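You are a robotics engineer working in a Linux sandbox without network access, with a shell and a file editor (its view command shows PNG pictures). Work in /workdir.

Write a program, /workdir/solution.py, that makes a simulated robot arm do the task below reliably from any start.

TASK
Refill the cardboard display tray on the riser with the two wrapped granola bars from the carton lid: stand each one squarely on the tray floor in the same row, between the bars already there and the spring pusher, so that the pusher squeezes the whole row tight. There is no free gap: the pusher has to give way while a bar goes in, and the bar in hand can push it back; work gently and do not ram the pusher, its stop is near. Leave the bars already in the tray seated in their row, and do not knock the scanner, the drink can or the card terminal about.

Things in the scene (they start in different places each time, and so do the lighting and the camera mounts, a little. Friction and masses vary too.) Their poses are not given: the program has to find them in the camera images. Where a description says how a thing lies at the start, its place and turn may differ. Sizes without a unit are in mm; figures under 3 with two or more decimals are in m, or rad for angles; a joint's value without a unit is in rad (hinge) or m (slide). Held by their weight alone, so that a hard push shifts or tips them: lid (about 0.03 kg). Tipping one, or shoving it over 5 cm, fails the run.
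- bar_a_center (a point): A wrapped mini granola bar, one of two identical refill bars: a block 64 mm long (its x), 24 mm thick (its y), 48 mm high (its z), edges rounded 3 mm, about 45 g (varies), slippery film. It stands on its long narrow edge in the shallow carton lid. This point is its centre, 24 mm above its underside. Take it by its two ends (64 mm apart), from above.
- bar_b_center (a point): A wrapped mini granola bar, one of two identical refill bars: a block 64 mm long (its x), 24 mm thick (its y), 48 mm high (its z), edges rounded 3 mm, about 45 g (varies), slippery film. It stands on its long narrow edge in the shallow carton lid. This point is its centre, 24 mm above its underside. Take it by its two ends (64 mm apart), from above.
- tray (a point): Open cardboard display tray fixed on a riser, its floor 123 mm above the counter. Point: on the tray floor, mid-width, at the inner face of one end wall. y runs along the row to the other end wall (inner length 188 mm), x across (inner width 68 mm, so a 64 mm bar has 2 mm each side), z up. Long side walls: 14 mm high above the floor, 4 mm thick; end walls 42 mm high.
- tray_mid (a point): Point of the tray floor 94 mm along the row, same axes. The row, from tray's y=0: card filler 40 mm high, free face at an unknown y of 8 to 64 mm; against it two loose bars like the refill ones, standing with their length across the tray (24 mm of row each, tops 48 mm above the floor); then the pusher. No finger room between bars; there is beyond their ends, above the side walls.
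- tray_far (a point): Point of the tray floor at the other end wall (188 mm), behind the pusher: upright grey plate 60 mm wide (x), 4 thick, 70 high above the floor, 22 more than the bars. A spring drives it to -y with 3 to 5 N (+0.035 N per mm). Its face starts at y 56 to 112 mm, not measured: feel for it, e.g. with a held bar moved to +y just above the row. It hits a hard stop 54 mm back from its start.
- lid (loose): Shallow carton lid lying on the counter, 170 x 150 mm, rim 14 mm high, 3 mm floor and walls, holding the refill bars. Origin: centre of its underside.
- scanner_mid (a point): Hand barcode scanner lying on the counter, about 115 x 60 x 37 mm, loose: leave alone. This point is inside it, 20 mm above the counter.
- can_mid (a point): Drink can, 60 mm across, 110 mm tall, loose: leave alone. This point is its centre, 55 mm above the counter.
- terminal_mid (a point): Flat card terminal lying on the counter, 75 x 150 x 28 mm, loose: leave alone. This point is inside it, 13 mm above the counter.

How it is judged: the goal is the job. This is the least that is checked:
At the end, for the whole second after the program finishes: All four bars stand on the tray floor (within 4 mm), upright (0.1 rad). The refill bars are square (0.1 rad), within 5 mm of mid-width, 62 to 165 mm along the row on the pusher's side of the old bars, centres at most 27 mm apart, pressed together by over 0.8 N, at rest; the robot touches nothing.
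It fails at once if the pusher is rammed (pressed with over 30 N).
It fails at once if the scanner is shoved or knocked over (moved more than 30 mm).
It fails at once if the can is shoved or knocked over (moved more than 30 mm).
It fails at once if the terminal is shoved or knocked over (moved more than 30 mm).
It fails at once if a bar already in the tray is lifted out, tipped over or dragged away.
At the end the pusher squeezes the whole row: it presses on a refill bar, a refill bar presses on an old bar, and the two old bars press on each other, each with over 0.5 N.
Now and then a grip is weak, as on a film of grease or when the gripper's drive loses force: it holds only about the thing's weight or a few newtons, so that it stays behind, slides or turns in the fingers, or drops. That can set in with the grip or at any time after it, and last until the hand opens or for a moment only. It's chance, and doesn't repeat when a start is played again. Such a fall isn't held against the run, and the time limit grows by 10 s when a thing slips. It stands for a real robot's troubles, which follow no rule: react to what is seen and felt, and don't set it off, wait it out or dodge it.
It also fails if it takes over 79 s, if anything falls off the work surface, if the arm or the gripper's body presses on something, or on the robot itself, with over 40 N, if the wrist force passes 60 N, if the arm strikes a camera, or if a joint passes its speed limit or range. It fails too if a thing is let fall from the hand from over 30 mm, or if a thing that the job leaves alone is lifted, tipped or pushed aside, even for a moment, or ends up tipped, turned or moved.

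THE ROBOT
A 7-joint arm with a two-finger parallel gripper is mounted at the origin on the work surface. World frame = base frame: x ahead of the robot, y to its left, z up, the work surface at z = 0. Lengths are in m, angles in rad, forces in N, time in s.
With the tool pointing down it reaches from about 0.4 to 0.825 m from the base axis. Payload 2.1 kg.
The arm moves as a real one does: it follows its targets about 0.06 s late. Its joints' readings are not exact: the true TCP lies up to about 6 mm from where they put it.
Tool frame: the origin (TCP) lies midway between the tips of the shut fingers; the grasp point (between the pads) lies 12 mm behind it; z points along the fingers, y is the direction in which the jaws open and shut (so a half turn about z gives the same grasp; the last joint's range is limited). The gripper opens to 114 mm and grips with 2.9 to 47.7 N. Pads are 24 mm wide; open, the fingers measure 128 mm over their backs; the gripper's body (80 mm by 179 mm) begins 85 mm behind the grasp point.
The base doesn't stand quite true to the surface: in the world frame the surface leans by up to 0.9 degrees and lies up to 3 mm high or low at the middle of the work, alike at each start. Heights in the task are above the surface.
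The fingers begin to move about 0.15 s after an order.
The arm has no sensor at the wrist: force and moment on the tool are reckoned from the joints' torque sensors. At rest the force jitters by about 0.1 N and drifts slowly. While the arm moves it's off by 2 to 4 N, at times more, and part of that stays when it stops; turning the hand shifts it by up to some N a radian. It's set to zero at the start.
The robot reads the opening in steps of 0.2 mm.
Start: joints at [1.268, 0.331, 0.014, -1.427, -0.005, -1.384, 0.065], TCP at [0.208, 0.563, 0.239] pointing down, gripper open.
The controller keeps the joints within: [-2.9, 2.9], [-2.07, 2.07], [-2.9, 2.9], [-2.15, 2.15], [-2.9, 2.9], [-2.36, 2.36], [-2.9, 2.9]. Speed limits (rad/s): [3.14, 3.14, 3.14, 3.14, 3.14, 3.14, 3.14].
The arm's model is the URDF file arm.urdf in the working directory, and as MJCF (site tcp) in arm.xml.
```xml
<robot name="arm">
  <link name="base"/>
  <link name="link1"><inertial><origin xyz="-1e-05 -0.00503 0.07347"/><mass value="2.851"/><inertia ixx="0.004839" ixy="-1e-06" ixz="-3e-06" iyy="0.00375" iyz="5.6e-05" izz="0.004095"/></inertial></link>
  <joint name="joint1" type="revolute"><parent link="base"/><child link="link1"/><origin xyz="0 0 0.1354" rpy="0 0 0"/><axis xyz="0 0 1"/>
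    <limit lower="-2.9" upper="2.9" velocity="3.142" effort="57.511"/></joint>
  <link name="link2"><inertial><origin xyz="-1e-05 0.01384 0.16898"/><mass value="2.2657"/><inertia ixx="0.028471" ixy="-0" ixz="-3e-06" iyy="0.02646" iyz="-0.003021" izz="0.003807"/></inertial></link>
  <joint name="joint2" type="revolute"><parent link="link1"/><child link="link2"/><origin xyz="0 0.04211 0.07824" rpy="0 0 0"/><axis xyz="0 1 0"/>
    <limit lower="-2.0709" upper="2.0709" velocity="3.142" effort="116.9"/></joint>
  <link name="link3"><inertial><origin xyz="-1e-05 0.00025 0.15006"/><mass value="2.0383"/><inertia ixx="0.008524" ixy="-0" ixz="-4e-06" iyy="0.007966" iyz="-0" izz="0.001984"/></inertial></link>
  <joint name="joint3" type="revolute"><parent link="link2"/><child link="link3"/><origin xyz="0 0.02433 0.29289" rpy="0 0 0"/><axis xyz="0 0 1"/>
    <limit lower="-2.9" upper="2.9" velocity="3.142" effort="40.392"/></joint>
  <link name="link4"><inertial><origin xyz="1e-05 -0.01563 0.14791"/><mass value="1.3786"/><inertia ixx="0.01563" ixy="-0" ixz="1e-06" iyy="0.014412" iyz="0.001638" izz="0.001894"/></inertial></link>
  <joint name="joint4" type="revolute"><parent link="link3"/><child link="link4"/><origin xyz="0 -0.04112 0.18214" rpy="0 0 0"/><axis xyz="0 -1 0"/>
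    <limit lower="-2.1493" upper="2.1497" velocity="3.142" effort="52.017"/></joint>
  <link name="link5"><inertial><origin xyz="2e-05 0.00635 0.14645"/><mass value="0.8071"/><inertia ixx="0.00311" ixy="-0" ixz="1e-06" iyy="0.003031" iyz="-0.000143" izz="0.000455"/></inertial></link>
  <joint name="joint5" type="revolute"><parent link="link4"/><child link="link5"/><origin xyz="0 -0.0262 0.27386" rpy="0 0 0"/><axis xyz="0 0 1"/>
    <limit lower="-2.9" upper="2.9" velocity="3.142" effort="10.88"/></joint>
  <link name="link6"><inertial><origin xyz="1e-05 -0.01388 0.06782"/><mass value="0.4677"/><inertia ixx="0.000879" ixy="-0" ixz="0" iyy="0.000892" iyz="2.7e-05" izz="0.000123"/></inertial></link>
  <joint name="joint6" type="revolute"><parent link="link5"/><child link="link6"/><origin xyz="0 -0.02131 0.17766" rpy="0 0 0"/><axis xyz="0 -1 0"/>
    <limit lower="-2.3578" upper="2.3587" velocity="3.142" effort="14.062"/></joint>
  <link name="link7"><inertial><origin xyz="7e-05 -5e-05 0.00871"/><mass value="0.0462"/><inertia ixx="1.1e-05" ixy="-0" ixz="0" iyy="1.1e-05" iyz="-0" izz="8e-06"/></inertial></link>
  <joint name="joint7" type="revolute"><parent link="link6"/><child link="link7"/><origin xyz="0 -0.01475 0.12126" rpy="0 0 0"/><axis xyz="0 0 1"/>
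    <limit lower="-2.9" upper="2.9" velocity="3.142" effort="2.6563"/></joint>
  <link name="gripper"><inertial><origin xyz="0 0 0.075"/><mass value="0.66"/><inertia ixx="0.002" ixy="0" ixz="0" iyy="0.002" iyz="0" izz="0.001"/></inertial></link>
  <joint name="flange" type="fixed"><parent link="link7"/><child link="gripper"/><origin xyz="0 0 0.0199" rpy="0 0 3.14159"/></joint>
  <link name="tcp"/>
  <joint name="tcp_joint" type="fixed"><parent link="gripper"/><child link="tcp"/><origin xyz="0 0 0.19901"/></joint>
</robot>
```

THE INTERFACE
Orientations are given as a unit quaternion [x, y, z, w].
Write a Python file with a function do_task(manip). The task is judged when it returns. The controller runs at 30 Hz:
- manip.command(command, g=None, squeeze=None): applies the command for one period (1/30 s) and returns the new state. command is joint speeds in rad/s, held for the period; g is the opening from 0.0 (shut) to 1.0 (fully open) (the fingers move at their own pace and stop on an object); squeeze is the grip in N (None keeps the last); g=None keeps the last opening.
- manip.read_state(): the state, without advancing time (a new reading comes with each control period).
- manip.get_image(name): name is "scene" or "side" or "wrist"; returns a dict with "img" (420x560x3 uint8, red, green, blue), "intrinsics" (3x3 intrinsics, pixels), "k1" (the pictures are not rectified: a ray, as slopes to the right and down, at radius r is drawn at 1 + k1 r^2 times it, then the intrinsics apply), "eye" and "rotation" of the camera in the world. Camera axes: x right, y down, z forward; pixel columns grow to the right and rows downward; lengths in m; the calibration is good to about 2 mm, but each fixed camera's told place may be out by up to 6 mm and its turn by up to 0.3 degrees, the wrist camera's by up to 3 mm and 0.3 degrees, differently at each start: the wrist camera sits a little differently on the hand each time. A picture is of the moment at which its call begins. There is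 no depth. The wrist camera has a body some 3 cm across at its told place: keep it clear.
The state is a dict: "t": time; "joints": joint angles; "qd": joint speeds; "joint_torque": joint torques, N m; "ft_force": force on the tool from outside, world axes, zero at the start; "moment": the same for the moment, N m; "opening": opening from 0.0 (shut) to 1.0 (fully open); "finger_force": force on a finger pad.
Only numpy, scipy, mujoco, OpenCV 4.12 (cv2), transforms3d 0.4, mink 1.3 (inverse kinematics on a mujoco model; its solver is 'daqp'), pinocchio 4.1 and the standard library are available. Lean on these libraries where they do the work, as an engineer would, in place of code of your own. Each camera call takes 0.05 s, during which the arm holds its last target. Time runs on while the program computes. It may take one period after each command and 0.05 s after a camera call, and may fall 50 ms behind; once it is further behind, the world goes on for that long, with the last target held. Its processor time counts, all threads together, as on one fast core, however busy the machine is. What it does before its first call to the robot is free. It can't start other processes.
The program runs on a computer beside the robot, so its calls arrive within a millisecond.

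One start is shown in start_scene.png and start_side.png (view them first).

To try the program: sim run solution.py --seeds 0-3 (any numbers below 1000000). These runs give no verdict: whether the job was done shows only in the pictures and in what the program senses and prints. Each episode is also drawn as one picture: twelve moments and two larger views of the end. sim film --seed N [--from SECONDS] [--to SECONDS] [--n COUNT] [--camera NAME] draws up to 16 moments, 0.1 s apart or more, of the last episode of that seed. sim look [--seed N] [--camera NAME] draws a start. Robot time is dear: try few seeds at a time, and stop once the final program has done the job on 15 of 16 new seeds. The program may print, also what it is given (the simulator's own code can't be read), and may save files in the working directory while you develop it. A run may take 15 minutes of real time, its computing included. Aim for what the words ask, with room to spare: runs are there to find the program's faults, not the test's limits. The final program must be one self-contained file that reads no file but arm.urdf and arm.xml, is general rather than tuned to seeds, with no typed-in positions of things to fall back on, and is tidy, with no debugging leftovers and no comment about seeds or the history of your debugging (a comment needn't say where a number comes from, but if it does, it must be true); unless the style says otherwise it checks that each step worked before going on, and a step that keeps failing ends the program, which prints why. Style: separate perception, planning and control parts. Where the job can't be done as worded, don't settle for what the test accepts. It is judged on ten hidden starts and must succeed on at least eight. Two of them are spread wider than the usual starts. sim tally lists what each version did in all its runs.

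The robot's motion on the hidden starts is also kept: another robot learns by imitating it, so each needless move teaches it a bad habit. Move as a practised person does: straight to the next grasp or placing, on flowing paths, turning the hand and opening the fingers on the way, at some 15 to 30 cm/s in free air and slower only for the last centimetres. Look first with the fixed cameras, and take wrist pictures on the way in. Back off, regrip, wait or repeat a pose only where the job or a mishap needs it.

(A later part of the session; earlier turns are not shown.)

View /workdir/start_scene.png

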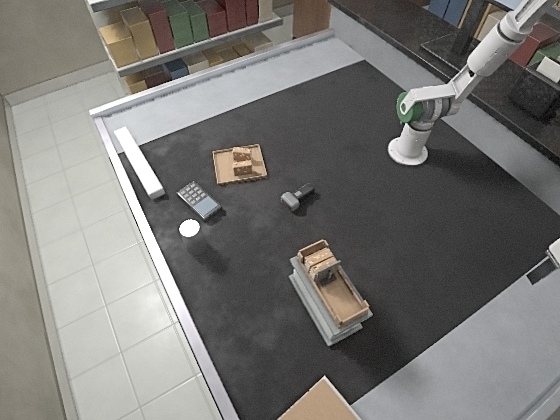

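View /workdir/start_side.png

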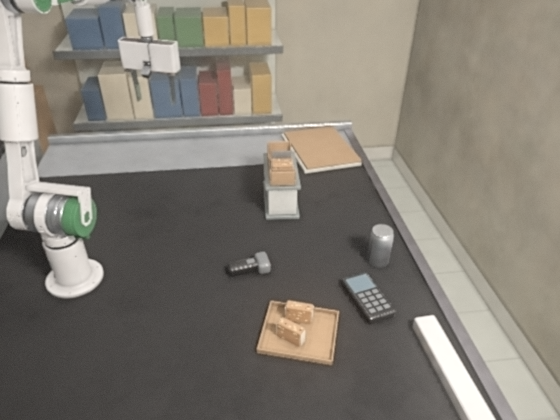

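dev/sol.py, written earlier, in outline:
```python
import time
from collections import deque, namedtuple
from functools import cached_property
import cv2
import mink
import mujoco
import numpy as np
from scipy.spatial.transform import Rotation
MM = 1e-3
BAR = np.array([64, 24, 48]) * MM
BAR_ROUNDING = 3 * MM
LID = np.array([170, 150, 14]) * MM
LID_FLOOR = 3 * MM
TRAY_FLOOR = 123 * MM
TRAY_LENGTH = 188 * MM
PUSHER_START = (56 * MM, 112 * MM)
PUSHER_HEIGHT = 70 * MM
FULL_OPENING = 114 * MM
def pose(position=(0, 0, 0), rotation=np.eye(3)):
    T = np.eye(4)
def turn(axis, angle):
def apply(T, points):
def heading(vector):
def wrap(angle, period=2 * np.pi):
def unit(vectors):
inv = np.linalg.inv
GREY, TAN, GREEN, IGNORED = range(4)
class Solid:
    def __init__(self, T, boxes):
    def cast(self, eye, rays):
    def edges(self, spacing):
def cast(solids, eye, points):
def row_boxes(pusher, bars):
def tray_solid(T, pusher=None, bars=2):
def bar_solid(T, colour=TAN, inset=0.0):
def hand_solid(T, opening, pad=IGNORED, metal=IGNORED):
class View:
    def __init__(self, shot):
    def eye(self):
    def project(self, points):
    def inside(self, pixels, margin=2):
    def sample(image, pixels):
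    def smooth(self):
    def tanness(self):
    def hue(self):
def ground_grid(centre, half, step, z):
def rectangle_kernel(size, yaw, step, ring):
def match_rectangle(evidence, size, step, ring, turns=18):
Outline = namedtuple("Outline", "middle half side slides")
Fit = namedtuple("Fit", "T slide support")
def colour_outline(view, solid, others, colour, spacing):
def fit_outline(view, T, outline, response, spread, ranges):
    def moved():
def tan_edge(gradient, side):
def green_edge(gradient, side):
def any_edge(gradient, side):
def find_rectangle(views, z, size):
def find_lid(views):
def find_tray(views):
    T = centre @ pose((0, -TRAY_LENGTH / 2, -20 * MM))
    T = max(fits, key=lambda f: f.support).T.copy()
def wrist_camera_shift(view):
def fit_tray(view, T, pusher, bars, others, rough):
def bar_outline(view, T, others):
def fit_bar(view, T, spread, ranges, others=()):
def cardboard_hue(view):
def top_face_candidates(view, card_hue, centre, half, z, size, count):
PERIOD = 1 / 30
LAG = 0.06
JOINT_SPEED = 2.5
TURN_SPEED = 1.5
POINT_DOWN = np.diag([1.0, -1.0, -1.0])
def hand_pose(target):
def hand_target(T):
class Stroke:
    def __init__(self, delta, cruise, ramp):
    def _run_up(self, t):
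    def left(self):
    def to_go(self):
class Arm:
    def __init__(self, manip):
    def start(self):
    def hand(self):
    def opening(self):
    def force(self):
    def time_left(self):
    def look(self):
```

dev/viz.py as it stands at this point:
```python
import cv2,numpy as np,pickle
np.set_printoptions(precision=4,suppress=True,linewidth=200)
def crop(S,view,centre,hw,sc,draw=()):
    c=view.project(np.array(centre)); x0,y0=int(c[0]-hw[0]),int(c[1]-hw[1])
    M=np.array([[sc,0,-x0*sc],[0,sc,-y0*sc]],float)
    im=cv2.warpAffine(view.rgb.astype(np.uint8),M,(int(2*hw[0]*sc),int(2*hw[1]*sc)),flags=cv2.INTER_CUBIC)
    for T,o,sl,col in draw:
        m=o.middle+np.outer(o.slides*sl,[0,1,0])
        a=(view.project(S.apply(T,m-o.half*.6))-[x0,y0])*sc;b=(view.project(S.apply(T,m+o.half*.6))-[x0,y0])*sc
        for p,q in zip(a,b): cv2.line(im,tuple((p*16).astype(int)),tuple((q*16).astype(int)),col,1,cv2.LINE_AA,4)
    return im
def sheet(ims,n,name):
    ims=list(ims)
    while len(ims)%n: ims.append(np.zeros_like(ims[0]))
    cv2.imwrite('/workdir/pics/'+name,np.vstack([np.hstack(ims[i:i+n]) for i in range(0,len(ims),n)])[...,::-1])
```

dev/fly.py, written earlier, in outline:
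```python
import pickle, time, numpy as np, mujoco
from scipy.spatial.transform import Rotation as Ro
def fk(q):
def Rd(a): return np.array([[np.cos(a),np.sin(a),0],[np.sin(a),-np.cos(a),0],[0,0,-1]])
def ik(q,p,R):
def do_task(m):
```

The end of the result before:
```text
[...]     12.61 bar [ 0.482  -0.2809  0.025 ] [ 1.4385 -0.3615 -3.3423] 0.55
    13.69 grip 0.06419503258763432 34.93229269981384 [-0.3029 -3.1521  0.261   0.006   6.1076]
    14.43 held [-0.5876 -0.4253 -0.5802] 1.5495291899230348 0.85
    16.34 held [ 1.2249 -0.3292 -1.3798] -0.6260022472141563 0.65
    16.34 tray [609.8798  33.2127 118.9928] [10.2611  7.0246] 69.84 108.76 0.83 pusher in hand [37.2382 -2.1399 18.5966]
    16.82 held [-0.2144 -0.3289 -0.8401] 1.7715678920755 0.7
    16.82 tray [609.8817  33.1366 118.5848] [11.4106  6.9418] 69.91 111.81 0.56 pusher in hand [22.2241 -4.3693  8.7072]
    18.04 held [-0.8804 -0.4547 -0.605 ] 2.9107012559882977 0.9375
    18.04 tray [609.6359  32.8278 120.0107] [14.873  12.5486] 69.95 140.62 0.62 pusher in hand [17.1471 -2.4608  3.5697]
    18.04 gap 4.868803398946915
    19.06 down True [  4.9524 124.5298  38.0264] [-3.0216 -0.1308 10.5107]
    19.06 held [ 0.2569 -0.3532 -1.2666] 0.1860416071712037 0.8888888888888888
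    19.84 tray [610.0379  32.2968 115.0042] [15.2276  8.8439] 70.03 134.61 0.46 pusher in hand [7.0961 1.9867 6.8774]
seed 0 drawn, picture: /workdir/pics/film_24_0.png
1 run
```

```bash
cd /workdir; cat > dev/show.py <<'E'
import sys;sys.path.insert(0,'dev')
import sol as S;from viz import *
def load(name):
    log,V=pickle.load(open(f'data/r{name}.pkl','rb'));out=[]
    for d in V:
        v=S.View(d['shot']);v.T,v.hand,v.opening,v.t=d['T'],d['hand'],d['opening'],d['t'];v.dbg=[(T,S.Outline(*o),s,c) for T,o,s,c in d['dbg']];out.append(v)
    return log,out
def full(v,sc,box=(90,0,420,420)):
    x0,y0,x1,y1=box
    im=cv2.warpAffine(v.rgb.astype(np.uint8),np.array([[sc,0,-x0*sc],[0,sc,-y0*sc]],float),(int((x1-x0)*sc),int((y1-y0)*sc)),flags=cv2.INTER_CUBIC)
    for T,o,sl,col in v.dbg:
        m=o.middle+np.outer(o.slides*sl,[0,1,0])
        a=(v.project(S.apply(T,m-o.half*.6))-[x0,y0])*sc;b=(v.project(S.apply(T,m+o.half*.6))-[x0,y0])*sc
        for p,q in zip(a,b): cv2.line(im,tuple((p*16).astype(int)),tuple((q*16).astype(int)),col,1,cv2.LINE_AA,4)
    cv2.putText(im,'%.2f'%v.t,(5,20),0,.7,(255,255,0),2)
    return im
if __name__=='__main__':
    log,V=load(sys.argv[1]);V=V[3:]
    a,b=(float(x) for x in sys.argv[2:4]);V=[v for v in V if a<=v.t<=b]
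    n=min(len(V),4 if len(V)<=8 else 6);box=(0,0,560,420) if len(sys.argv)>4 else (90,0,420,420)
    sheet([full(v,min(3,1900/n/(box[2]-box[0])),box) for v in V],n,'a.png')
E
python dev/show.py 0 0 11
```

View /workdir/pics/a.png

View /workdir/pics/film_24_0.png

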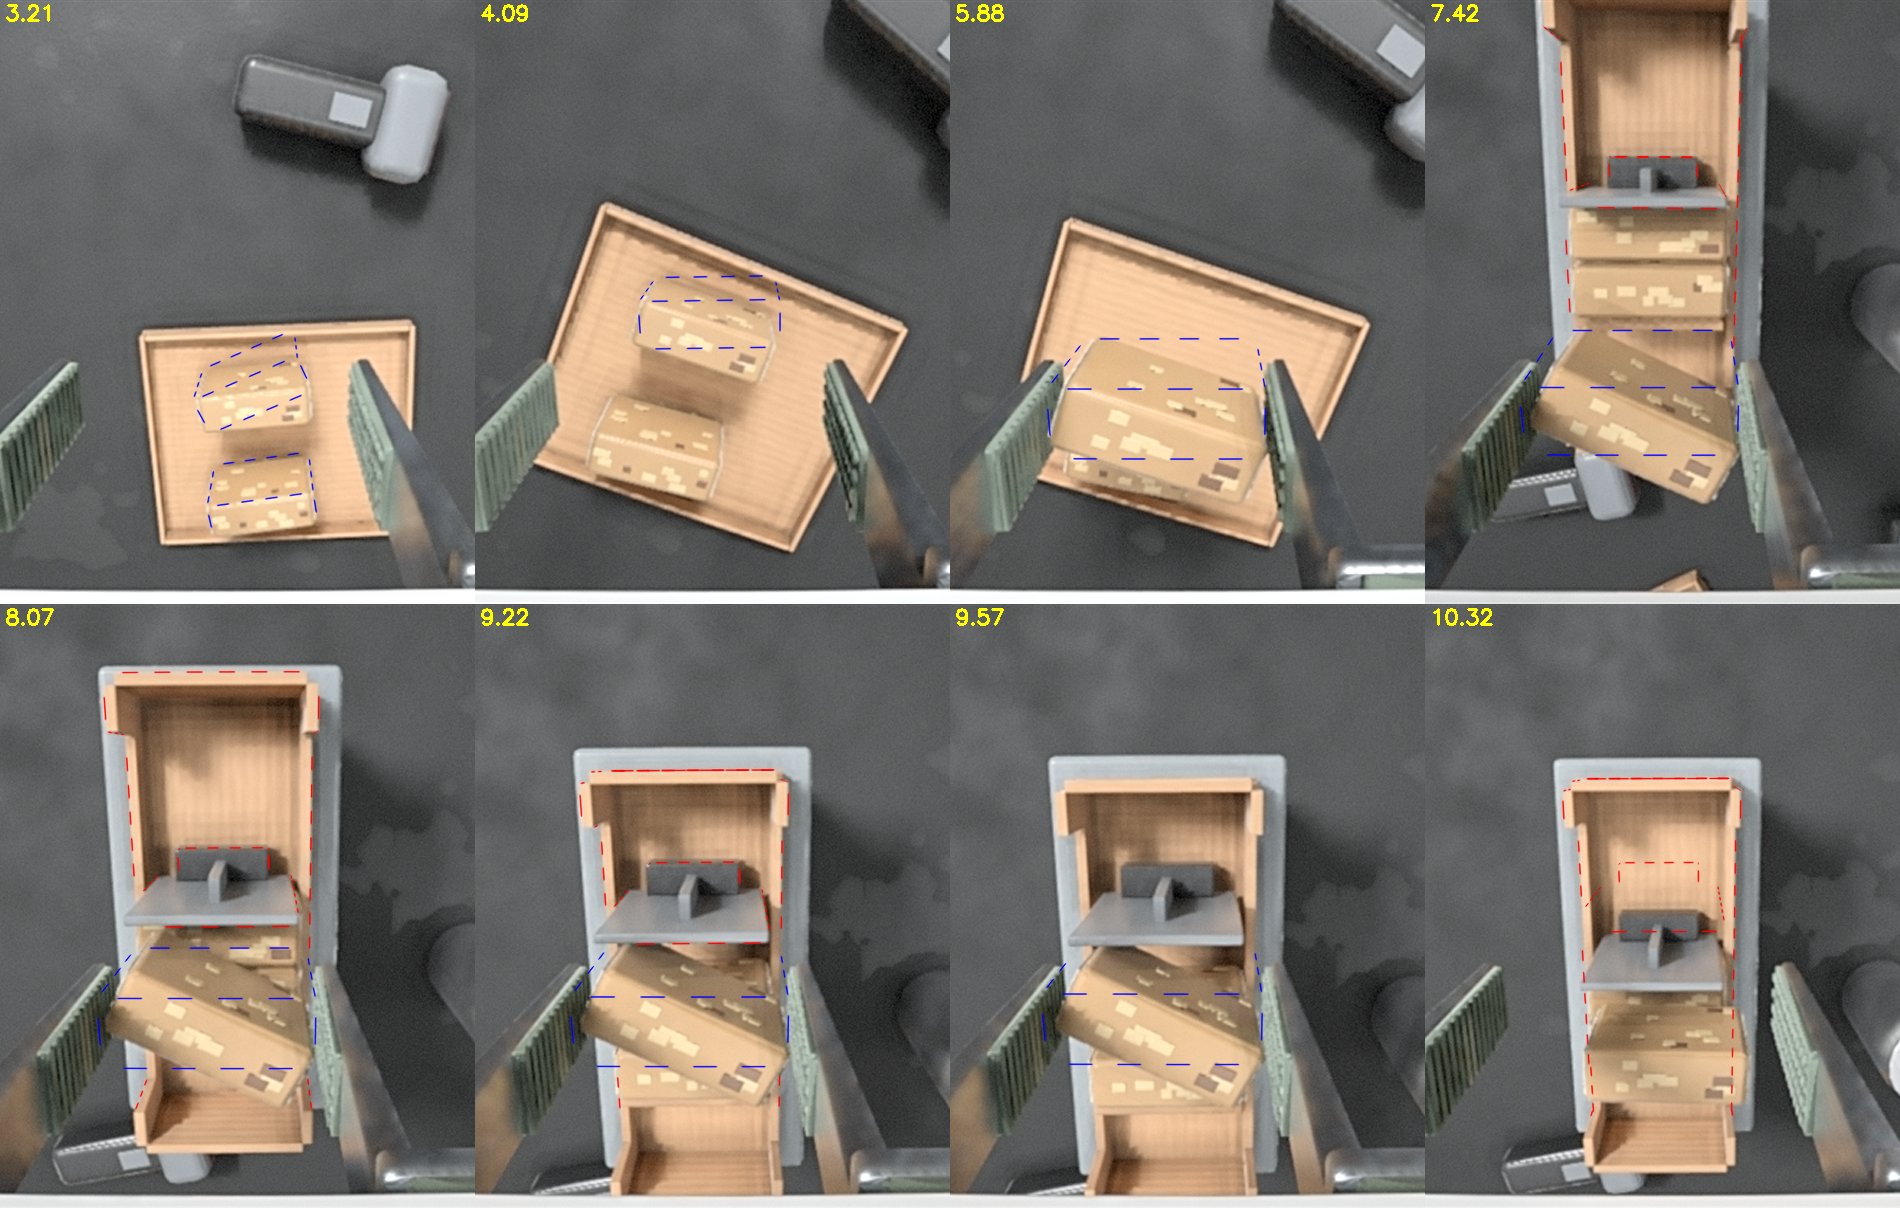

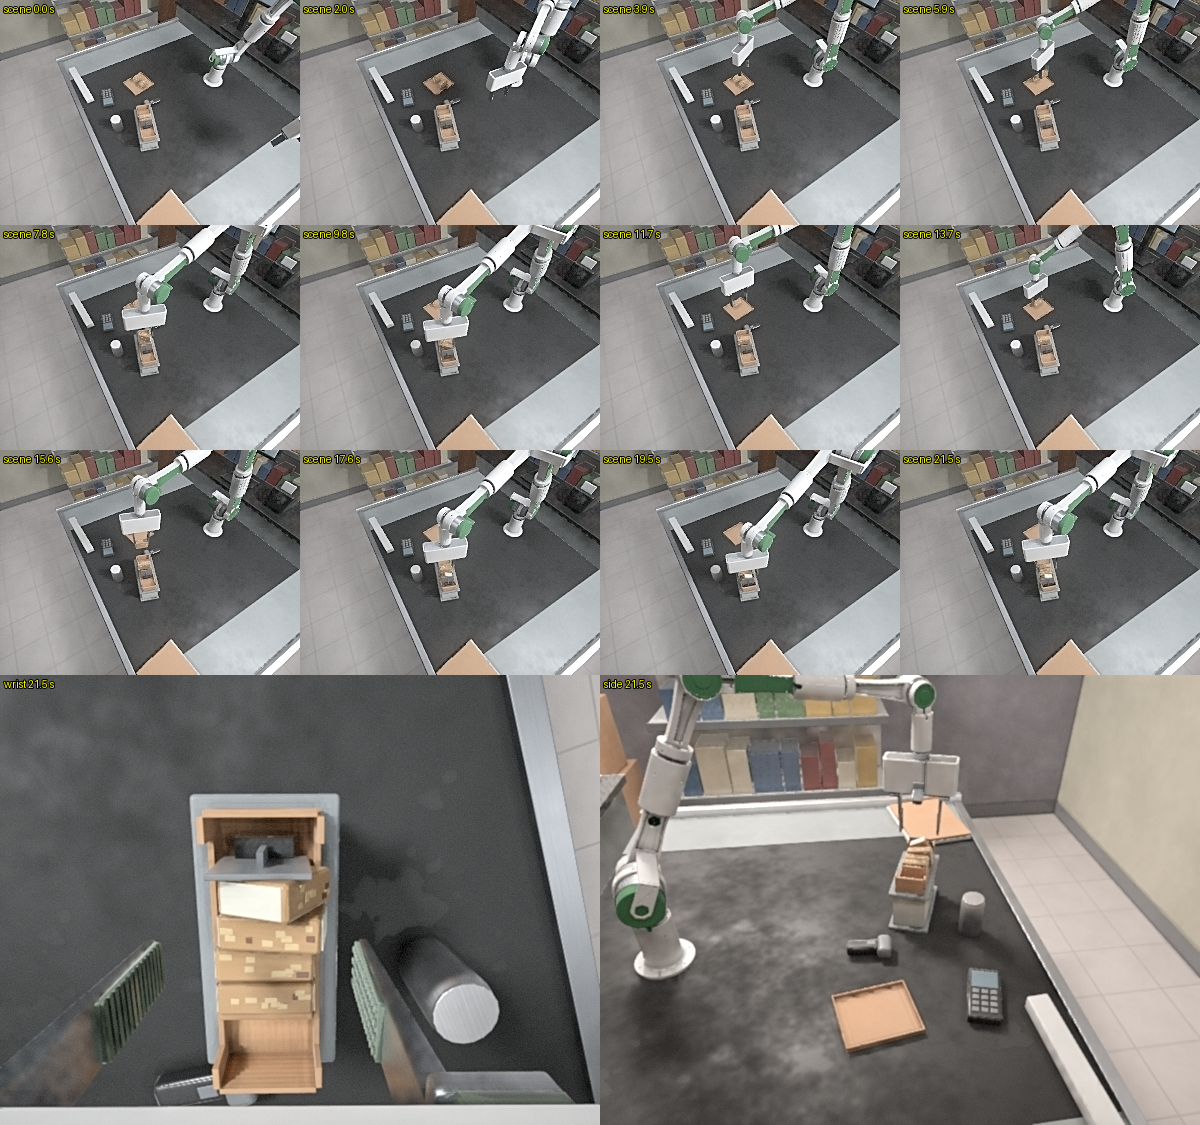

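```bash
cd /workdir; cat > dev/t7.py <<'E'
import sys;sys.path.insert(0,'dev')
from show import *;import fly
np.set_printoptions(precision=1)
log,V=load(sys.argv[1]);a,b=map(float,sys.argv[2:4]);st=int(sys.argv[4]) if len(sys.argv)>4 else 1
Q=log[0][1]['joints']+np.cumsum([c/30 for c,s,g in log],0)
for i,(c,s,g) in list(enumerate(log))[::st]:
    if a<=s['t']<=b: print('%.2f'%s['t'],fly.fk(s['joints'])[0]*1e3,(fly.fk(s['joints'])[0]-fly.fk(Q[i])[0])*1e3,(s['joints']-Q[i])*1e3,'F',s['ft_force'],'%.1f %.1f'%(s['opening']*114,s['finger_force']),g)
E
python dev/t7.py 0 0 .6; python dev/t7.py 0 12.9 14; python dev/t7.py 0 16.5 19.8
```

```text
0.24 [204.6 563.1 238.3] [0. 0. 0.] [0. 0. 0. 0. 0. 0. 0.] F [-0.1 -0.4 -0. ] 114.1 0.0 None
0.28 [204.6 563.1 238.3] [0. 0. 0.] [-3.4 -0.   0.6  0.4  5.1 -0.1 -3.7] F [-0.4 -0.6 -0.1] 114.1 0.0 0.7894736842105262
0.31 [205.3 562.9 238.4] [0.6 0.2 0.1] [-2.9  0.5  1.1  1.2  1.9 -0.5 -1.4] F [-0.7 -1.3 -0.2] 114.1 0.0 0.7894736842105262
0.34 [205.7 562.8 238.5] [0.7 1.1 0.4] [-1.9  1.7  1.4  3.3  0.1 -0.9  0.8] F [-1.2 -1.4 -0.4] 114.1 0.0 0.7894736842105262
0.38 [206. 563. 239.] [0.4 2.9 1. ] [-0.   3.7  1.5  7.4 -1.  -1.4  3.8] F [-1.  -0.7 -0.2] 114.1 0.0 0.7894736842105262
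0.41 [206.5 563.4 239.6] [-0.1  6.1  1.9] [ 2.7  6.   1.6 12.4 -2.   0.4  7.4] F [-0.7 -0.9  0.5] 113.4 0.0 0.7894736842105262
0.44 [207.1 563.9 239.7] [-0.9 10.3  2.4] [ 6.4  8.7  1.6 17.  -2.6  5.2 11. ] F [-0.1  1.6 -0.9] 111.0 0.0 0.7894736842105262
0.47 [206.7 560.7 239.4] [-3.  12.2  2.6] [ 9.5 11.7  2.7 21.5 -2.   1.9 14.4] F [-1.7  1.  -2. ] 107.6 0.0 0.7894736842105262
0.51 [208.  556.2 238.7] [-3.8 13.6  2.6] [11.9 14.6  3.2 25.1 -3.2 -0.1 18. ] F [-1.4  0.8 -0.6] 103.7 0.0 0.7894736842105262
0.54 [210.2 550.6 238. ] [-4.  15.1  2.6] [13.9 17.3  3.  28.6 -3.9 -1.2 21.4] F [-1.7  0.1 -0.3] 99.3 0.0 0.7894736842105262
0.57 [212.9 544.  237.4] [-4.2 16.4  2.8] [15.6 19.5  2.8 31.6 -4.3 -2.2 24.9] F [-0.8  2.2 -2.5] 95.0 0.0 0.7894736842105262
12.93 [ 481.  -284.6   65.5] [-0.9 -3.6 10.4] [ -0.3 -12.3  -4.4   8.6  -3.7 -17.1  -6.8] F [-3.2 -0.2 -1.1] 90.0 0.0 0.7894736842105262
12.96 [ 481.4 -284.6   60.4] [-0.6 -3.7  9.5] [ -0.1 -11.1  -4.4   8.1  -3.7 -14.9  -3.4] F [-2.8 -0.7 -0.6] 90.0 0.0 0.7894736842105262
12.99 [ 481.7 -284.6   55.9] [-0.3 -3.7  9. ] [  0.  -10.4  -4.3   7.8  -3.7 -13.6  -1.6] F [-3.5 -0.2 -0.8] 90.0 0.0 0.7894736842105262
13.03 [ 481.8 -284.6   51.7] [-0.2 -3.7  8.7] [  0.1 -10.1  -4.3   7.5  -3.6 -12.9  -1.1] F [-3.7 -0.4 -0.2] 90.0 0.0 0.7894736842105262
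13.06 [ 481.9 -284.6   47.5] [-0.1 -3.6  8.5] [  0.1 -10.   -4.3   7.2  -3.5 -12.4  -0.8] F [-2.1  0.4  0.2] 90.0 0.0 0.7894736842105262
13.09 [ 481.9 -284.5   43.4] [-0.1 -3.6  8.2] [  0.2  -9.8  -4.3   6.8  -3.5 -11.8  -0.7] F [-3.4  0.6 -0.5] 90.0 0.0 0.7894736842105262
13.12 [ 481.8 -284.5   39.3] [-0.2 -3.5  7.7] [  0.3  -9.2  -4.3   6.2  -3.6 -10.9  -0.6] F [-3.9 -0.2 -0.1] 90.0 0.0 0.7894736842105262
13.16 [ 481.7 -284.4   35.3] [-0.3 -3.5  6.9] [ 0.3 -8.3 -4.2  5.5 -3.7 -9.6 -0.6] F [-3.1  0.6 -0.8] 90.0 0.0 0.7894736842105262
13.19 [ 481.6 -284.3   31.7] [-0.4 -3.3  5.8] [ 0.4 -7.1 -4.1  4.5 -3.7 -7.9 -0.6] F [-3.2  0.  -0. ] 90.0 0.0 0.7894736842105262
13.22 [ 481.4 -284.2   28.6] [-0.6 -3.2  4.7] [ 0.4 -5.7 -4.1  3.5 -3.8 -6.  -0.6] F [-3.2 -0.9 -1.1] 90.0 0.0 0.7894736842105262
13.26 [ 481.3 -284.1   26. ] [-0.7 -3.1  3.5] [ 0.4 -4.2 -4.   2.6 -3.8 -3.9 -0.6] F [-4.3 -1.  -2. ] 90.0 0.0 0.7894736842105262
13.29 [ 481.2 -284.    24.1] [-0.7 -3.1  2.5] [ 0.5 -2.8 -4.   1.8 -3.9 -1.9 -0.6] F [-3.9 -1.6 -1.3] 90.0 0.0 0.7894736842105262
13.32 [ 481.2 -284.    22.7] [-0.8 -3.   1.6] [ 0.5 -1.6 -3.9  1.1 -3.9 -0.2 -0.6] F [-5.1 -1.1 -0.5] 90.0 0.0 0.0
13.36 [ 481.2 -284.    21.9] [-0.7 -3.   0.9] [ 0.5 -0.7 -3.9  0.7 -4.   1.2 -0.6] F [-5.  -0.5 -0.2] 90.0 0.0 0.0
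13.39 [ 481.3 -284.    21.6] [-0.7 -3.1  0.6] [ 0.5 -0.2 -3.9  0.4 -4.   2.1 -0.6] F [-4.8 -0.4 -0.2] 90.0 0.0 0.0
13.43 [ 481.4 -284.1   21.5] [-0.6 -3.1  0.5] [ 0.6 -0.  -3.9  0.4 -4.1  2.5 -0.6] F [-5.3  0.1 -0.2] 90.0 0.0 0.0
13.46 [ 481.5 -284.1   21.5] [-0.5 -3.2  0.5] [ 0.6 -0.  -3.9  0.5 -4.1  2.7 -0.6] F [-5.6  0.2 -0.2] 89.6 0.0 0.0
13.49 [ 481.5 -284.2   21.5] [-0.4 -3.2  0.5] [ 0.6  0.  -3.9  0.5 -4.2  2.9 -0.6] F [-5.6  0.2 -0.2] 87.0 0.0 0.0
13.53 [ 481.5 -284.1   21.4] [-0.4 -3.2  0.5] [ 0.6  0.1 -3.9  0.6 -4.2  2.8 -0.5] F [-5.6  0.3  0. ] 83.5 0.0 0.0
13.56 [ 481.6 -284.2   21.4] [-0.4 -3.2  0.5] [ 0.6  0.1 -3.9  0.6 -4.2  2.9 -0.5] F [-5.4  0.2 -0.2] 79.6 0.0 0.0
13.59 [ 481.6 -284.1   21.4] [-0.4 -3.2  0.4] [ 0.7  0.2 -3.9  0.6 -4.2  2.9 -0.5] F [-5.1  0.1 -0.2] 75.3 0.0 0.0
13.62 [ 481.5 -284.1   21.3] [-0.5 -3.1  0.3] [ 0.7  0.2 -3.9  0.5 -4.2  2.9 -0.5] F [-5.  -0.3 -0.5] 70.9 0.0 0.0
13.66 [ 481.6 -284.    21.2] [-0.4 -3.1  0.3] [ 0.6  0.3 -3.8  0.3 -4.   3.3 -0.5] F [-4.7 -0.  -0.4] 66.4 0.0 0.0
13.69 [ 481.7 -284.1   21.2] [-0.3 -3.2  0.3] [ 0.7  0.3 -3.8  0.4 -4.3  3.5 -0. ] F [-4.7 -0.1 -0.4] 64.2 34.9 0.0
13.72 [ 481.7 -284.1   21.2] [-0.3 -3.2  0.2] [ 0.7  0.4 -3.8  0.4 -4.3  3.6 -0.1] F [-4.6 -0.1  0.2] 64.2 34.9 0.0
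13.76 [ 481.7 -284.1   21.2] [-0.3 -3.2 -0.2] [ 0.7  1.1 -3.7  0.1 -4.3  4.4 -0.1] F [-4.5 -0.  -0.1] 64.2 34.9 0.0
13.79 [ 481.7 -284.1   21.2] [-0.3 -3.2 -1.4] [ 0.6  2.6 -3.7 -0.6 -4.3  6.6 -0.1] F [-4.5 -0.   0.1] 64.2 34.9 0.0
13.82 [ 481.7 -284.1   21.2] [-0.3 -3.2 -3.4] [ 0.6  5.4 -3.7 -2.1 -4.3 10.9 -0.1] F [-4.4 -0.  -0.3] 64.2 34.9 0.0
13.86 [ 481.6 -284.    21.5] [-0.4 -3.1 -6.4] [ 0.5  9.  -3.6 -4.7 -4.  17.2 -0.3] F [-4.4  0.1 -1.3] 64.2 34.9 0.0
13.89 [ 480.9 -283.7   23. ] [-1.  -2.8 -9.4] [ 0.4 12.4 -3.4 -7.8 -4.1 22.4 -0.3] F [-3.3  1.  -1.7] 64.2 34.9 0.0
13.93 [ 479.1 -282.7   25.9] [ -2.9  -1.8 -12.2] [  0.4  15.3  -3.4 -10.9  -3.9  23.3  -0.3] F [-4.4 -0.7 -2.8] 64.2 34.9 0.0
13.96 [ 477.  -281.7   30.5] [ -5.   -0.7 -14.3] [  0.4  17.7  -3.4 -13.2  -3.9  21.3  -0.4] F [-4.9  0.8 -1.6] 64.2 34.9 0.0
13.99 [ 476.4 -281.4   36.3] [ -5.6  -0.5 -16.1] [  0.4  19.3  -3.6 -15.5  -3.8  23.9  -0.2] F [-3.8  1.5 -2.1] 64.2 34.9 0.0
16.52 [643.3 107.4 205.4] [  0.2 -15.6   1.5] [ -7.5  -4.4  -9.7  -5.4 -14.   -0.2 -10.8] F [-2.  -5.1 -1. ] 64.2 34.9 0.0
16.56 [644.3 110.5 204.9] [  0.9 -13.4   2. ] [ -5.6  -3.3  -9.   -2.5 -13.   -0.9  -8.4] F [-1.1 -3.4 -0.3] 64.2 34.9 0.0
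16.59 [644.9 112.6 204.3] [  1.4 -11.5   2.5] [ -3.9  -2.3  -8.4   0.4 -11.9  -2.3  -6.1] F [-2.  -3.2 -0.3] 64.2 34.9 0.0
16.62 [645.2 114.  203.3] [ 1.8 -9.7  3. ] [ -2.4  -1.3  -7.8   3.1 -11.   -3.5  -4.1] F [-3.  -3.1 -0.9] 64.2 34.9 0.0
16.66 [645.7 115.1 202.6] [ 2.5 -7.8  3.8] [-1.1 -0.3 -7.   6.6 -9.9 -5.  -2.7] F [-3.2 -3.  -1.1] 64.2 34.9 0.0
16.69 [646.3 115.8 201.9] [ 3.5 -6.1  4.8] [-0.2 -0.  -6.3  9.5 -8.8 -5.2 -1.3] F [-3.4 -2.9 -0.7] 64.2 34.9 0.0
16.73 [646.7 115.9 200.9] [ 4.1 -5.1  5.2] [ 0.5  0.  -5.7 10.6 -8.7 -4.4  0.1] F [-2.4 -3.  -0.9] 64.2 34.9 0.0
16.76 [646.6 116.  199.3] [ 4.2 -4.4  4.9] [ 1.   0.2 -5.1 10.2 -8.6 -3.2  0.6] F [-1.9 -2.9 -1.4] 64.2 34.9 0.0
16.79 [646.1 116.1 197.7] [ 3.9 -3.6  4.3] [ 1.4  0.2 -4.5  8.9 -8.2 -2.1  0.6] F [-1.4 -3.9 -2.3] 64.2 34.9 0.0
16.82 [645.4 116.4 196.2] [ 3.4 -3.   3.5] [ 1.7  0.2 -3.9  7.3 -7.5 -1.1  0.5] F [-1.  -3.6 -1.1] 64.2 34.9 0.0
16.91 [644.5 116.6 194.2] [ 2.5 -2.5  1.9] [ 1.7  0.2 -3.4  3.6 -6.4  1.4  0. ] F [-0.5 -4.5 -0.2] 64.2 34.9 0.0
16.94 [644.4 116.6 193.8] [ 2.4 -2.5  1.7] [ 1.4 -0.1 -3.   3.  -6.3  1.8 -0.1] F [-0.7 -4.6 -0.5] 64.2 34.9 0.0
16.98 [644.2 116.7 193.5] [ 2.2 -2.7  1.4] [ 0.7 -0.4 -2.7  1.8 -6.2  2.4 -0.5] F [-1.1 -4.8 -0.6] 64.2 34.9 0.0
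17.01 [644.1 116.7 193.2] [ 1.9 -3.2  1.2] [-0.2 -0.9 -2.4  0.6 -6.1  2.7 -1.2] F [-0.9 -5.2 -0.2] 64.2 34.9 0.0
17.04 [644.1 116.8 193. ] [ 1.5 -4.   1. ] [-1.5 -1.6 -2.2 -0.8 -5.8  3.1 -2.2] F [-1.2 -4.4  0.7] 64.2 34.9 0.0
17.07 [644.1 116.8 192.6] [ 1.1 -5.   0.6] [-2.7 -2.1 -2.4 -2.5 -5.8  3.6 -3.2] F [-0.8 -3.8  1. ] 64.2 34.9 0.0
17.11 [644. 117. 192.] [ 0.6 -6.  -0. ] [-3.7 -2.5 -2.7 -4.6 -6.   4.2 -3.6] F [-1.2 -4.5  0.9] 64.2 34.9 0.0
17.14 [643.9 117.5 191.2] [-0.  -6.8 -0.7] [-4.3 -2.7 -2.9 -6.5 -6.   4.6 -3.7] F [-1.6 -4.3  0.2] 64.2 34.9 0.0
17.18 [643.9 118.3 190.7] [-0.4 -7.2 -1.2] [-4.7 -2.6 -3.1 -7.5 -6.   4.6 -3.8] F [-2.  -4.7 -0.6] 64.2 34.9 0.0
17.21 [644.2 119.4 190.5] [-0.5 -7.3 -1.4] [-4.8 -2.5 -3.1 -7.8 -5.9  4.5 -3.8] F [-2.1 -4.1 -0.7] 64.2 34.9 0.0
17.24 [644.7 120.8 190.5] [-0.5 -7.2 -1.4] [-4.8 -2.5 -3.1 -7.7 -5.7  4.3 -3.7] F [-2.5 -5.2 -1.1] 64.2 34.9 0.0
17.27 [645.2 122.2 190.5] [-0.5 -7.1 -1.3] [-4.7 -2.4 -3.1 -7.4 -5.5  4.3 -3.6] F [-1.2 -5.5 -1.6] 64.2 34.9 0.0
17.31 [645.7 123.6 190.5] [-0.4 -6.9 -1.3] [-4.5 -2.3 -3.1 -7.2 -5.4  4.2 -3.6] F [-2.6 -4.8 -1.7] 64.2 34.9 0.0
17.34 [646.2 125.1 190.5] [-0.4 -6.7 -1.3] [-4.3 -2.2 -3.  -7.  -5.1  4.  -3.5] F [-2.2 -5.4 -2.2] 64.2 34.9 0.0
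17.38 [646.7 126.6 190.6] [-0.4 -6.4 -1.2] [-4.1 -2.2 -3.  -6.7 -5.   3.8 -3.5] F [-2.2 -5.7 -1.7] 64.2 34.9 0.0
17.41 [647.2 128.  190.7] [-0.3 -6.2 -1. ] [-3.9 -2.2 -3.  -6.3 -4.9  3.6 -3.4] F [-2.1 -6.2 -1.8] 64.2 34.9 0.0
17.44 [647.8 129.5 190.8] [-0.2 -6.1 -0.8] [-3.7 -2.2 -3.  -6.  -4.9  3.7 -3.3] F [-3.  -6.4 -1.7] 64.2 34.9 0.0
17.48 [648.5 130.8 191. ] [ 0.  -6.  -0.6] [-3.5 -2.3 -3.  -5.6 -5.   3.7 -3.2] F [-3.4 -6.6 -2.3] 64.2 34.9 0.0
17.51 [649.1 132.1 191.2] [ 0.2 -5.9 -0.5] [-3.3 -2.3 -3.1 -5.2 -5.1  3.8 -3.2] F [-2.8 -7.4 -2.7] 64.2 34.9 0.0
17.54 [649.7 133.5 191.3] [ 0.4 -5.8 -0.3] [-3.2 -2.3 -3.2 -4.9 -5.1  3.9 -3.1] F [-3.  -5.8 -2.8] 64.2 34.9 0.0
17.57 [650.1 134.7 191.4] [ 0.3 -5.9 -0.1] [-3.1 -2.4 -3.2 -4.6 -5.2  3.1 -2.5] F [-3.7 -5.6 -2.9] 64.2 34.9 0.0
17.61 [650.5 135.8 191.5] [ 0.2 -6.  -0. ] [-3.1 -2.5 -3.4 -4.6 -5.3  3.  -2.7] F [-4.1 -4.9 -3.3] 64.2 34.9 0.0
17.64 [650.9 136.9 191.5] [ 0.2 -6.1 -0. ] [-3.1 -2.5 -3.6 -4.7 -5.4  2.9 -3. ] F [-3.7 -6.  -3.2] 64.2 34.9 0.0
17.68 [651.4 138.1 191.5] [ 0.2 -6.2 -0. ] [-3.1 -2.5 -3.7 -4.7 -5.4  2.7 -3. ] F [-4.2 -5.6 -2.4] 64.2 34.9 0.0
17.71 [651.8 139.3 191.4] [ 0.1 -6.3  0. ] [-3.1 -2.6 -3.7 -4.7 -5.5  2.6 -3.1] F [-3.9 -4.3 -1.5] 64.2 34.9 0.0
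17.74 [652.2 140.5 191.4] [ 0.1 -6.3  0. ] [-3.1 -2.6 -3.8 -4.8 -5.6  2.6 -3.2] F [-4.9 -4.1 -1.1] 64.2 34.9 0.0
17.77 [652.7 141.7 191.4] [ 0.1 -6.4  0. ] [-3.1 -2.6 -3.8 -4.8 -5.6  2.5 -3.2] F [-4.1 -3.9 -1.4] 64.2 34.9 0.0
17.81 [653.1 142.9 191.4] [ 0.1 -6.4  0. ] [-3.  -2.6 -3.8 -4.8 -5.6  2.4 -3.3] F [-3.8 -4.  -0.8] 64.2 34.9 0.0
17.84 [653.6 144.1 191.4] [ 0.1 -6.3  0. ] [-2.9 -2.5 -3.8 -4.6 -5.7  2.3 -3.2] F [-3.9 -3.7 -0.8] 64.2 34.9 0.0
17.88 [654.  145.3 191.3] [ 0.2 -6.1  0. ] [-2.6 -2.2 -3.8 -4.2 -5.8  2.1 -2.9] F [-3.6 -4.3 -1.8] 64.2 34.9 0.0
17.91 [654.4 146.4 191.3] [ 0.4 -5.6  0. ] [-2.2 -1.8 -3.7 -3.6 -5.7  2.  -2.5] F [-2.7 -4.8 -1.5] 64.2 34.9 0.0
17.94 [654.7 147.4 191.3] [ 0.6 -5.1  0. ] [-1.6 -1.3 -3.5 -2.8 -5.7  1.9 -2. ] F [-2.2 -4.9 -0.6] 64.2 34.9 0.0
17.98 [655.  148.1 191.3] [ 0.8 -4.6  0. ] [-1.1 -0.8 -3.4 -2.  -5.6  1.8 -1.4] F [-2.6 -5.3 -0.1] 64.2 34.9 0.0
18.01 [655.2 148.6 191.3] [ 0.9 -4.1  0. ] [-0.6 -0.4 -3.3 -1.4 -5.5  1.8 -0.9] F [-1.9 -5.   0.1] 64.2 34.9 0.0
18.04 [655.3 148.9 191.3] [ 1.  -3.8  0. ] [-0.3 -0.2 -3.2 -1.  -5.5  1.7 -0.6] F [-1.3 -4.8  0.3] 64.2 34.9 0.0
18.12 [655.3 149.  191.3] [ 1.  -3.7  0. ] [-0.1 -0.  -3.4 -0.7 -5.3  1.6 -0.4] F [-1.5 -4.5  0.2] 64.2 34.9 0.0
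18.16 [655.3 149.  191.3] [ 1.  -3.8  0.2] [-0.2 -0.1 -3.4 -0.5 -5.3  1.2 -0.3] F [-1.5 -4.5  0.2] 64.2 34.9 0.0
18.19 [655.3 149.  191.3] [ 1.  -3.8  0.7] [-0.2 -0.3 -3.3  0.3 -5.3  0.2 -0.3] F [-1.7 -4.7  0.4] 64.2 34.9 0.0
18.23 [655.3 149.  191.2] [ 1.  -3.8  1.6] [-0.2 -0.7 -3.3  1.7 -5.3 -1.6 -0.2] F [-1.7 -4.8  0.6] 64.2 34.9 0.0
18.26 [655.4 149.  191. ] [ 1.2 -3.8  2.7] [-0.2 -1.1 -3.3  3.7 -5.4 -3.9 -0.2] F [-2.3 -5.   0.7] 64.2 34.9 0.0
18.29 [655.8 149.1 190.7] [ 1.6 -3.7  4.1] [-0.3 -1.5 -3.4  6.2 -5.3 -5.9 -0.3] F [-1.7 -5.2  0.2] 64.2 34.9 0.0
18.32 [656.6 149.3 190.1] [ 2.4 -3.4  5.3] [-0.2 -1.8 -3.3  8.5 -5.4 -6.5 -0.2] F [-2.2 -6.4  0.4] 64.2 34.9 0.0
18.36 [657.2 149.2 189. ] [ 3.  -3.4  6.2] [-0.2 -2.1 -3.4 10.  -6.  -6.8 -0.1] F [-2.8 -6.5  0.5] 64.2 34.9 0.0
18.39 [657.5 149.1 187.3] [ 3.3 -3.6  6.6] [-0.3 -2.2 -3.5 10.7 -6.  -6.9 -0.1] F [-2.4 -6.1  0.7] 64.2 34.9 0.0
18.43 [657.7 149.  185.4] [ 3.5 -3.7  6.7] [-0.5 -2.2 -3.7 10.9 -6.1 -6.7  0.1] F [-2.8 -5.6  0.8] 64.2 34.9 0.0
18.46 [657.8 148.9 183.5] [ 3.6 -3.7  6.7] [-0.5 -2.1 -3.7 11.  -6.1 -6.6  0.2] F [-1.6 -5.7  1.4] 64.2 34.9 0.0
18.49 [657.8 148.9 181.5] [ 3.7 -3.7  6.7] [-0.5 -2.1 -3.7 11.1 -6.1 -6.6  0.4] F [-1.7 -4.8  1.1] 64.2 34.9 0.0
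18.52 [657.8 148.9 179.5] [ 3.7 -3.8  6.7] [-0.6 -2.1 -3.8 11.1 -6.  -6.6  0.5] F [-2.  -5.4  1.7] 64.2 34.9 0.0
18.56 [657.8 148.8 177.4] [ 3.8 -3.8  6.7] [-0.6 -2.1 -3.8 11.  -6.  -6.6  0.6] F [-2.8 -5.1  0.6] 64.2 34.9 0.0
18.59 [657.8 148.8 175.4] [ 3.8 -3.8  6.7] [-0.6 -2.1 -3.8 11.  -6.  -6.5  0.7] F [-2.1 -5.   0.3] 64.2 34.9 0.0
18.62 [657.8 148.8 173.4] [ 3.8 -3.8  6.7] [-0.6 -2.2 -3.9 11.  -6.  -6.5  0.8] F [-3.3 -3.9 -1.1] 64.2 34.9 0.0
18.66 [657.8 148.8 171.4] [ 3.8 -3.8  6.7] [-0.6 -2.2 -3.9 11.  -6.  -6.4  0.9] F [-2.9 -4.2 -0.6] 64.2 34.9 0.0
18.69 [657.8 148.7 169.4] [ 3.9 -3.8  6.7] [-0.6 -2.2 -3.9 10.9 -6.  -6.4  1. ] F [-3.2 -4.6  0. ] 64.2 34.9 0.0
18.73 [657.8 148.7 167.4] [ 3.9 -3.8  6.7] [-0.6 -2.2 -3.9 10.9 -5.9 -6.4  1.1] F [-3.9 -5.1 -0.8] 64.2 34.9 0.0
18.76 [657.8 148.7 165.4] [ 3.9 -3.8  6.7] [-0.6 -2.3 -4.  10.9 -5.9 -6.4  1.3] F [-2.9 -4.6 -0.3] 64.2 34.9 0.0
18.79 [657.8 148.7 163.4] [ 3.9 -3.8  6.7] [-0.6 -2.3 -4.  10.8 -5.9 -6.4  1.4] F [-2.4 -4.3 -0.2] 64.2 34.9 0.0
18.82 [657.8 148.7 161.4] [ 3.9 -3.8  6.7] [-0.6 -2.3 -4.  10.8 -5.9 -6.4  1.5] F [-2.9 -4.6 -0.2] 64.2 34.9 0.0
18.86 [657.8 148.6 159.4] [ 3.9 -3.8  6.6] [-0.6 -2.3 -4.  10.8 -5.8 -6.3  1.6] F [-1.9 -5.7  0.3] 64.2 34.9 0.0
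18.89 [657.8 148.6 157.4] [ 3.9 -3.8  6.6] [-0.6 -2.3 -4.  10.7 -5.8 -6.3  1.8] F [-0.7 -6.5  0.4] 64.2 34.9 0.0
18.93 [657.7 148.6 155.4] [ 3.9 -3.8  6.6] [-0.6 -2.4 -4.1 10.7 -5.8 -6.3  1.9] F [-0.9 -5.9  0.4] 64.2 34.9 0.0
18.96 [657.7 148.6 153.4] [ 3.9 -3.8  6.5] [-0.6 -2.3 -4.1 10.5 -5.7 -6.1  2. ] F [-0.9 -6.4 -0.1] 64.2 34.9 0.0
18.99 [657.7 148.6 151.5] [ 4.  -3.8  6.4] [-0.6 -2.2 -4.1 10.4 -5.7 -5.9  2. ] F [-4.1 -4.2 10.8] 64.2 34.9 0.0
19.02 [657.7 148.6 151.4] [ 4.  -3.8  7.7] [-0.3 -3.3 -4.2 11.7 -6.2 -7.8  2. ] F [-4.6 -5.6  8.3] 64.2 34.9 0.0
19.06 [657.8 148.6 151.3] [ 4.1 -3.8  8.7] [-0.1 -4.1 -4.4 12.7 -6.3 -9.3  2. ] F [-6.1 -5.7 12.8] 64.2 34.9 0.0
19.14 [657.8 148.6 151.2] [ 4.1 -3.8  8.6] [ 0.5 -4.3 -4.9 12.  -6.4 -8.3  2.1] F [-7.8 -5.6 15.2] 64.2 34.9 0.7894736842105262
19.18 [657.8 148.6 151.1] [ 4.1 -3.8  8.6] [ 0.5 -4.3 -4.9 12.  -6.4 -8.2  2. ] F [-7.9 -5.4 15.2] 64.2 34.9 0.7894736842105262
19.21 [657.8 148.6 151.2] [ 4.1 -3.8  8.6] [ 0.6 -4.4 -5.  12.  -6.5 -8.2  2.1] F [-7.8 -5.5 15. ] 64.2 34.9 0.7894736842105262
19.24 [657.8 148.6 151.2] [ 4.1 -3.8  8.6] [ 0.7 -4.4 -5.  12.  -6.5 -8.1  2.1] F [-7.9 -5.3 15.1] 64.2 34.9 0.7894736842105262
19.27 [658.9 149.8 150.6] [ 5.2 -2.6  8. ] [ 0.6 -4.2 -5.2 11.1 -3.5 -2.8  2.1] F [-3.9 -5.2  1.5] 64.6 0.3 0.7894736842105262
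19.31 [660.9 152.7 148.4] [7.2 0.3 5.9] [ 0.9 -2.2 -4.1  9.6  0.5  7.6 11.2] F [-1.5 -1.2 -2.2] 67.0 0.3 0.7894736842105262
19.34 [661.  157.8 146.8] [7.3 5.4 4.2] [ 1.  -1.2 -0.9  8.3  9.3 13.6  2.7] F [-0.5  2.2 -2.2] 70.5 0.6 0.7894736842105262
19.38 [660.  160.  146.1] [6.3 7.6 3.5] [ 3.  -0.7  2.6  7.7  5.7 12.2 11.2] F [-0.9 -1.  -1.4] 74.6 0.6 0.7894736842105262
19.41 [658.8 162.1 145.5] [5.1 9.7 2.9] [ 5.7 -0.5  3.4  6.7  5.9 11.6  9.5] F [ 0.3 -0.   0.2] 78.7 0.5 0.7894736842105262
19.44 [657.7 163.3 145. ] [ 3.9 10.9  2. ] [ 6.4 -0.1  4.4  5.4  7.  11.   4.7] F [-0.2  1.4 -0.8] 83.3 0.0 0.7894736842105262
19.48 [656.8 162.3 144.5] [3.1 9.9 0.5] [ 6.4  0.7  4.4  3.2  5.  10.9  3.7] F [ 0.1  1.3 -0.2] 86.5 0.0 0.7894736842105262
19.51 [655.8 160.9 144.6] [ 2.1  8.5 -1.3] [ 5.8  1.9  4.3  0.7  3.2 10.6  3.1] F [ 0.3  0.8 -0.7] 88.3 0.0 0.7894736842105262
19.54 [654.5 159.5 144.7] [ 0.8  7.1 -4. ] [ 5.   3.7  4.1 -2.9  2.2 11.4  2.7] F [1.1 1.6 0.3] 89.1 0.0 0.7894736842105262
19.57 [653.1 158.  144.7] [-0.6  5.6 -7.9] [ 4.3  6.4  3.6 -7.9  1.3 13.7  2.3] F [ 1.1  1.8 -0.2] 89.6 0.0 0.7894736842105262
19.61 [651.6 156.6 145.8] [ -2.2   4.2 -11.8] [  3.5   9.2   3.1 -12.6   1.   15.4   1.9] F [ 0.4  2.1 -1.4] 89.8 0.0 0.7894736842105262
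19.64 [650.7 155.1 149. ] [ -3.    2.7 -14.6] [  3.   11.1   2.2 -16.3   0.2  17.1   1.7] F [-1.7  1.1 -1.1] 90.0 0.0 0.7894736842105262
19.68 [651.2 154.1 154.1] [ -2.5   1.7 -16.2] [  2.7  12.    1.3 -18.7  -0.7  20.9   1.5] F [-1.6  0.3 -0.9] 90.0 0.0 0.7894736842105262
19.71 [651.7 153.7 160.6] [ -2.    1.3 -16.9] [  2.5  12.1   0.7 -20.1  -0.8  23.5   1.5] F [-0.2  0.2 -1.2] 90.0 0.0 0.7894736842105262
19.74 [652.  153.6 167.7] [ -1.7   1.2 -17.1] [  2.5  11.8   0.3 -20.9  -0.8  24.9   1.4] F [-0.9  0.9 -1.3] 90.0 0.0 0.7894736842105262
19.77 [652.3 153.6 175.2] [ -1.4   1.2 -16.9] [  2.4  11.3   0.2 -21.2  -0.7  25.5   1.3] F [-0.6  0.4 -0.5] 90.0 0.0 0.7894736842105262
```

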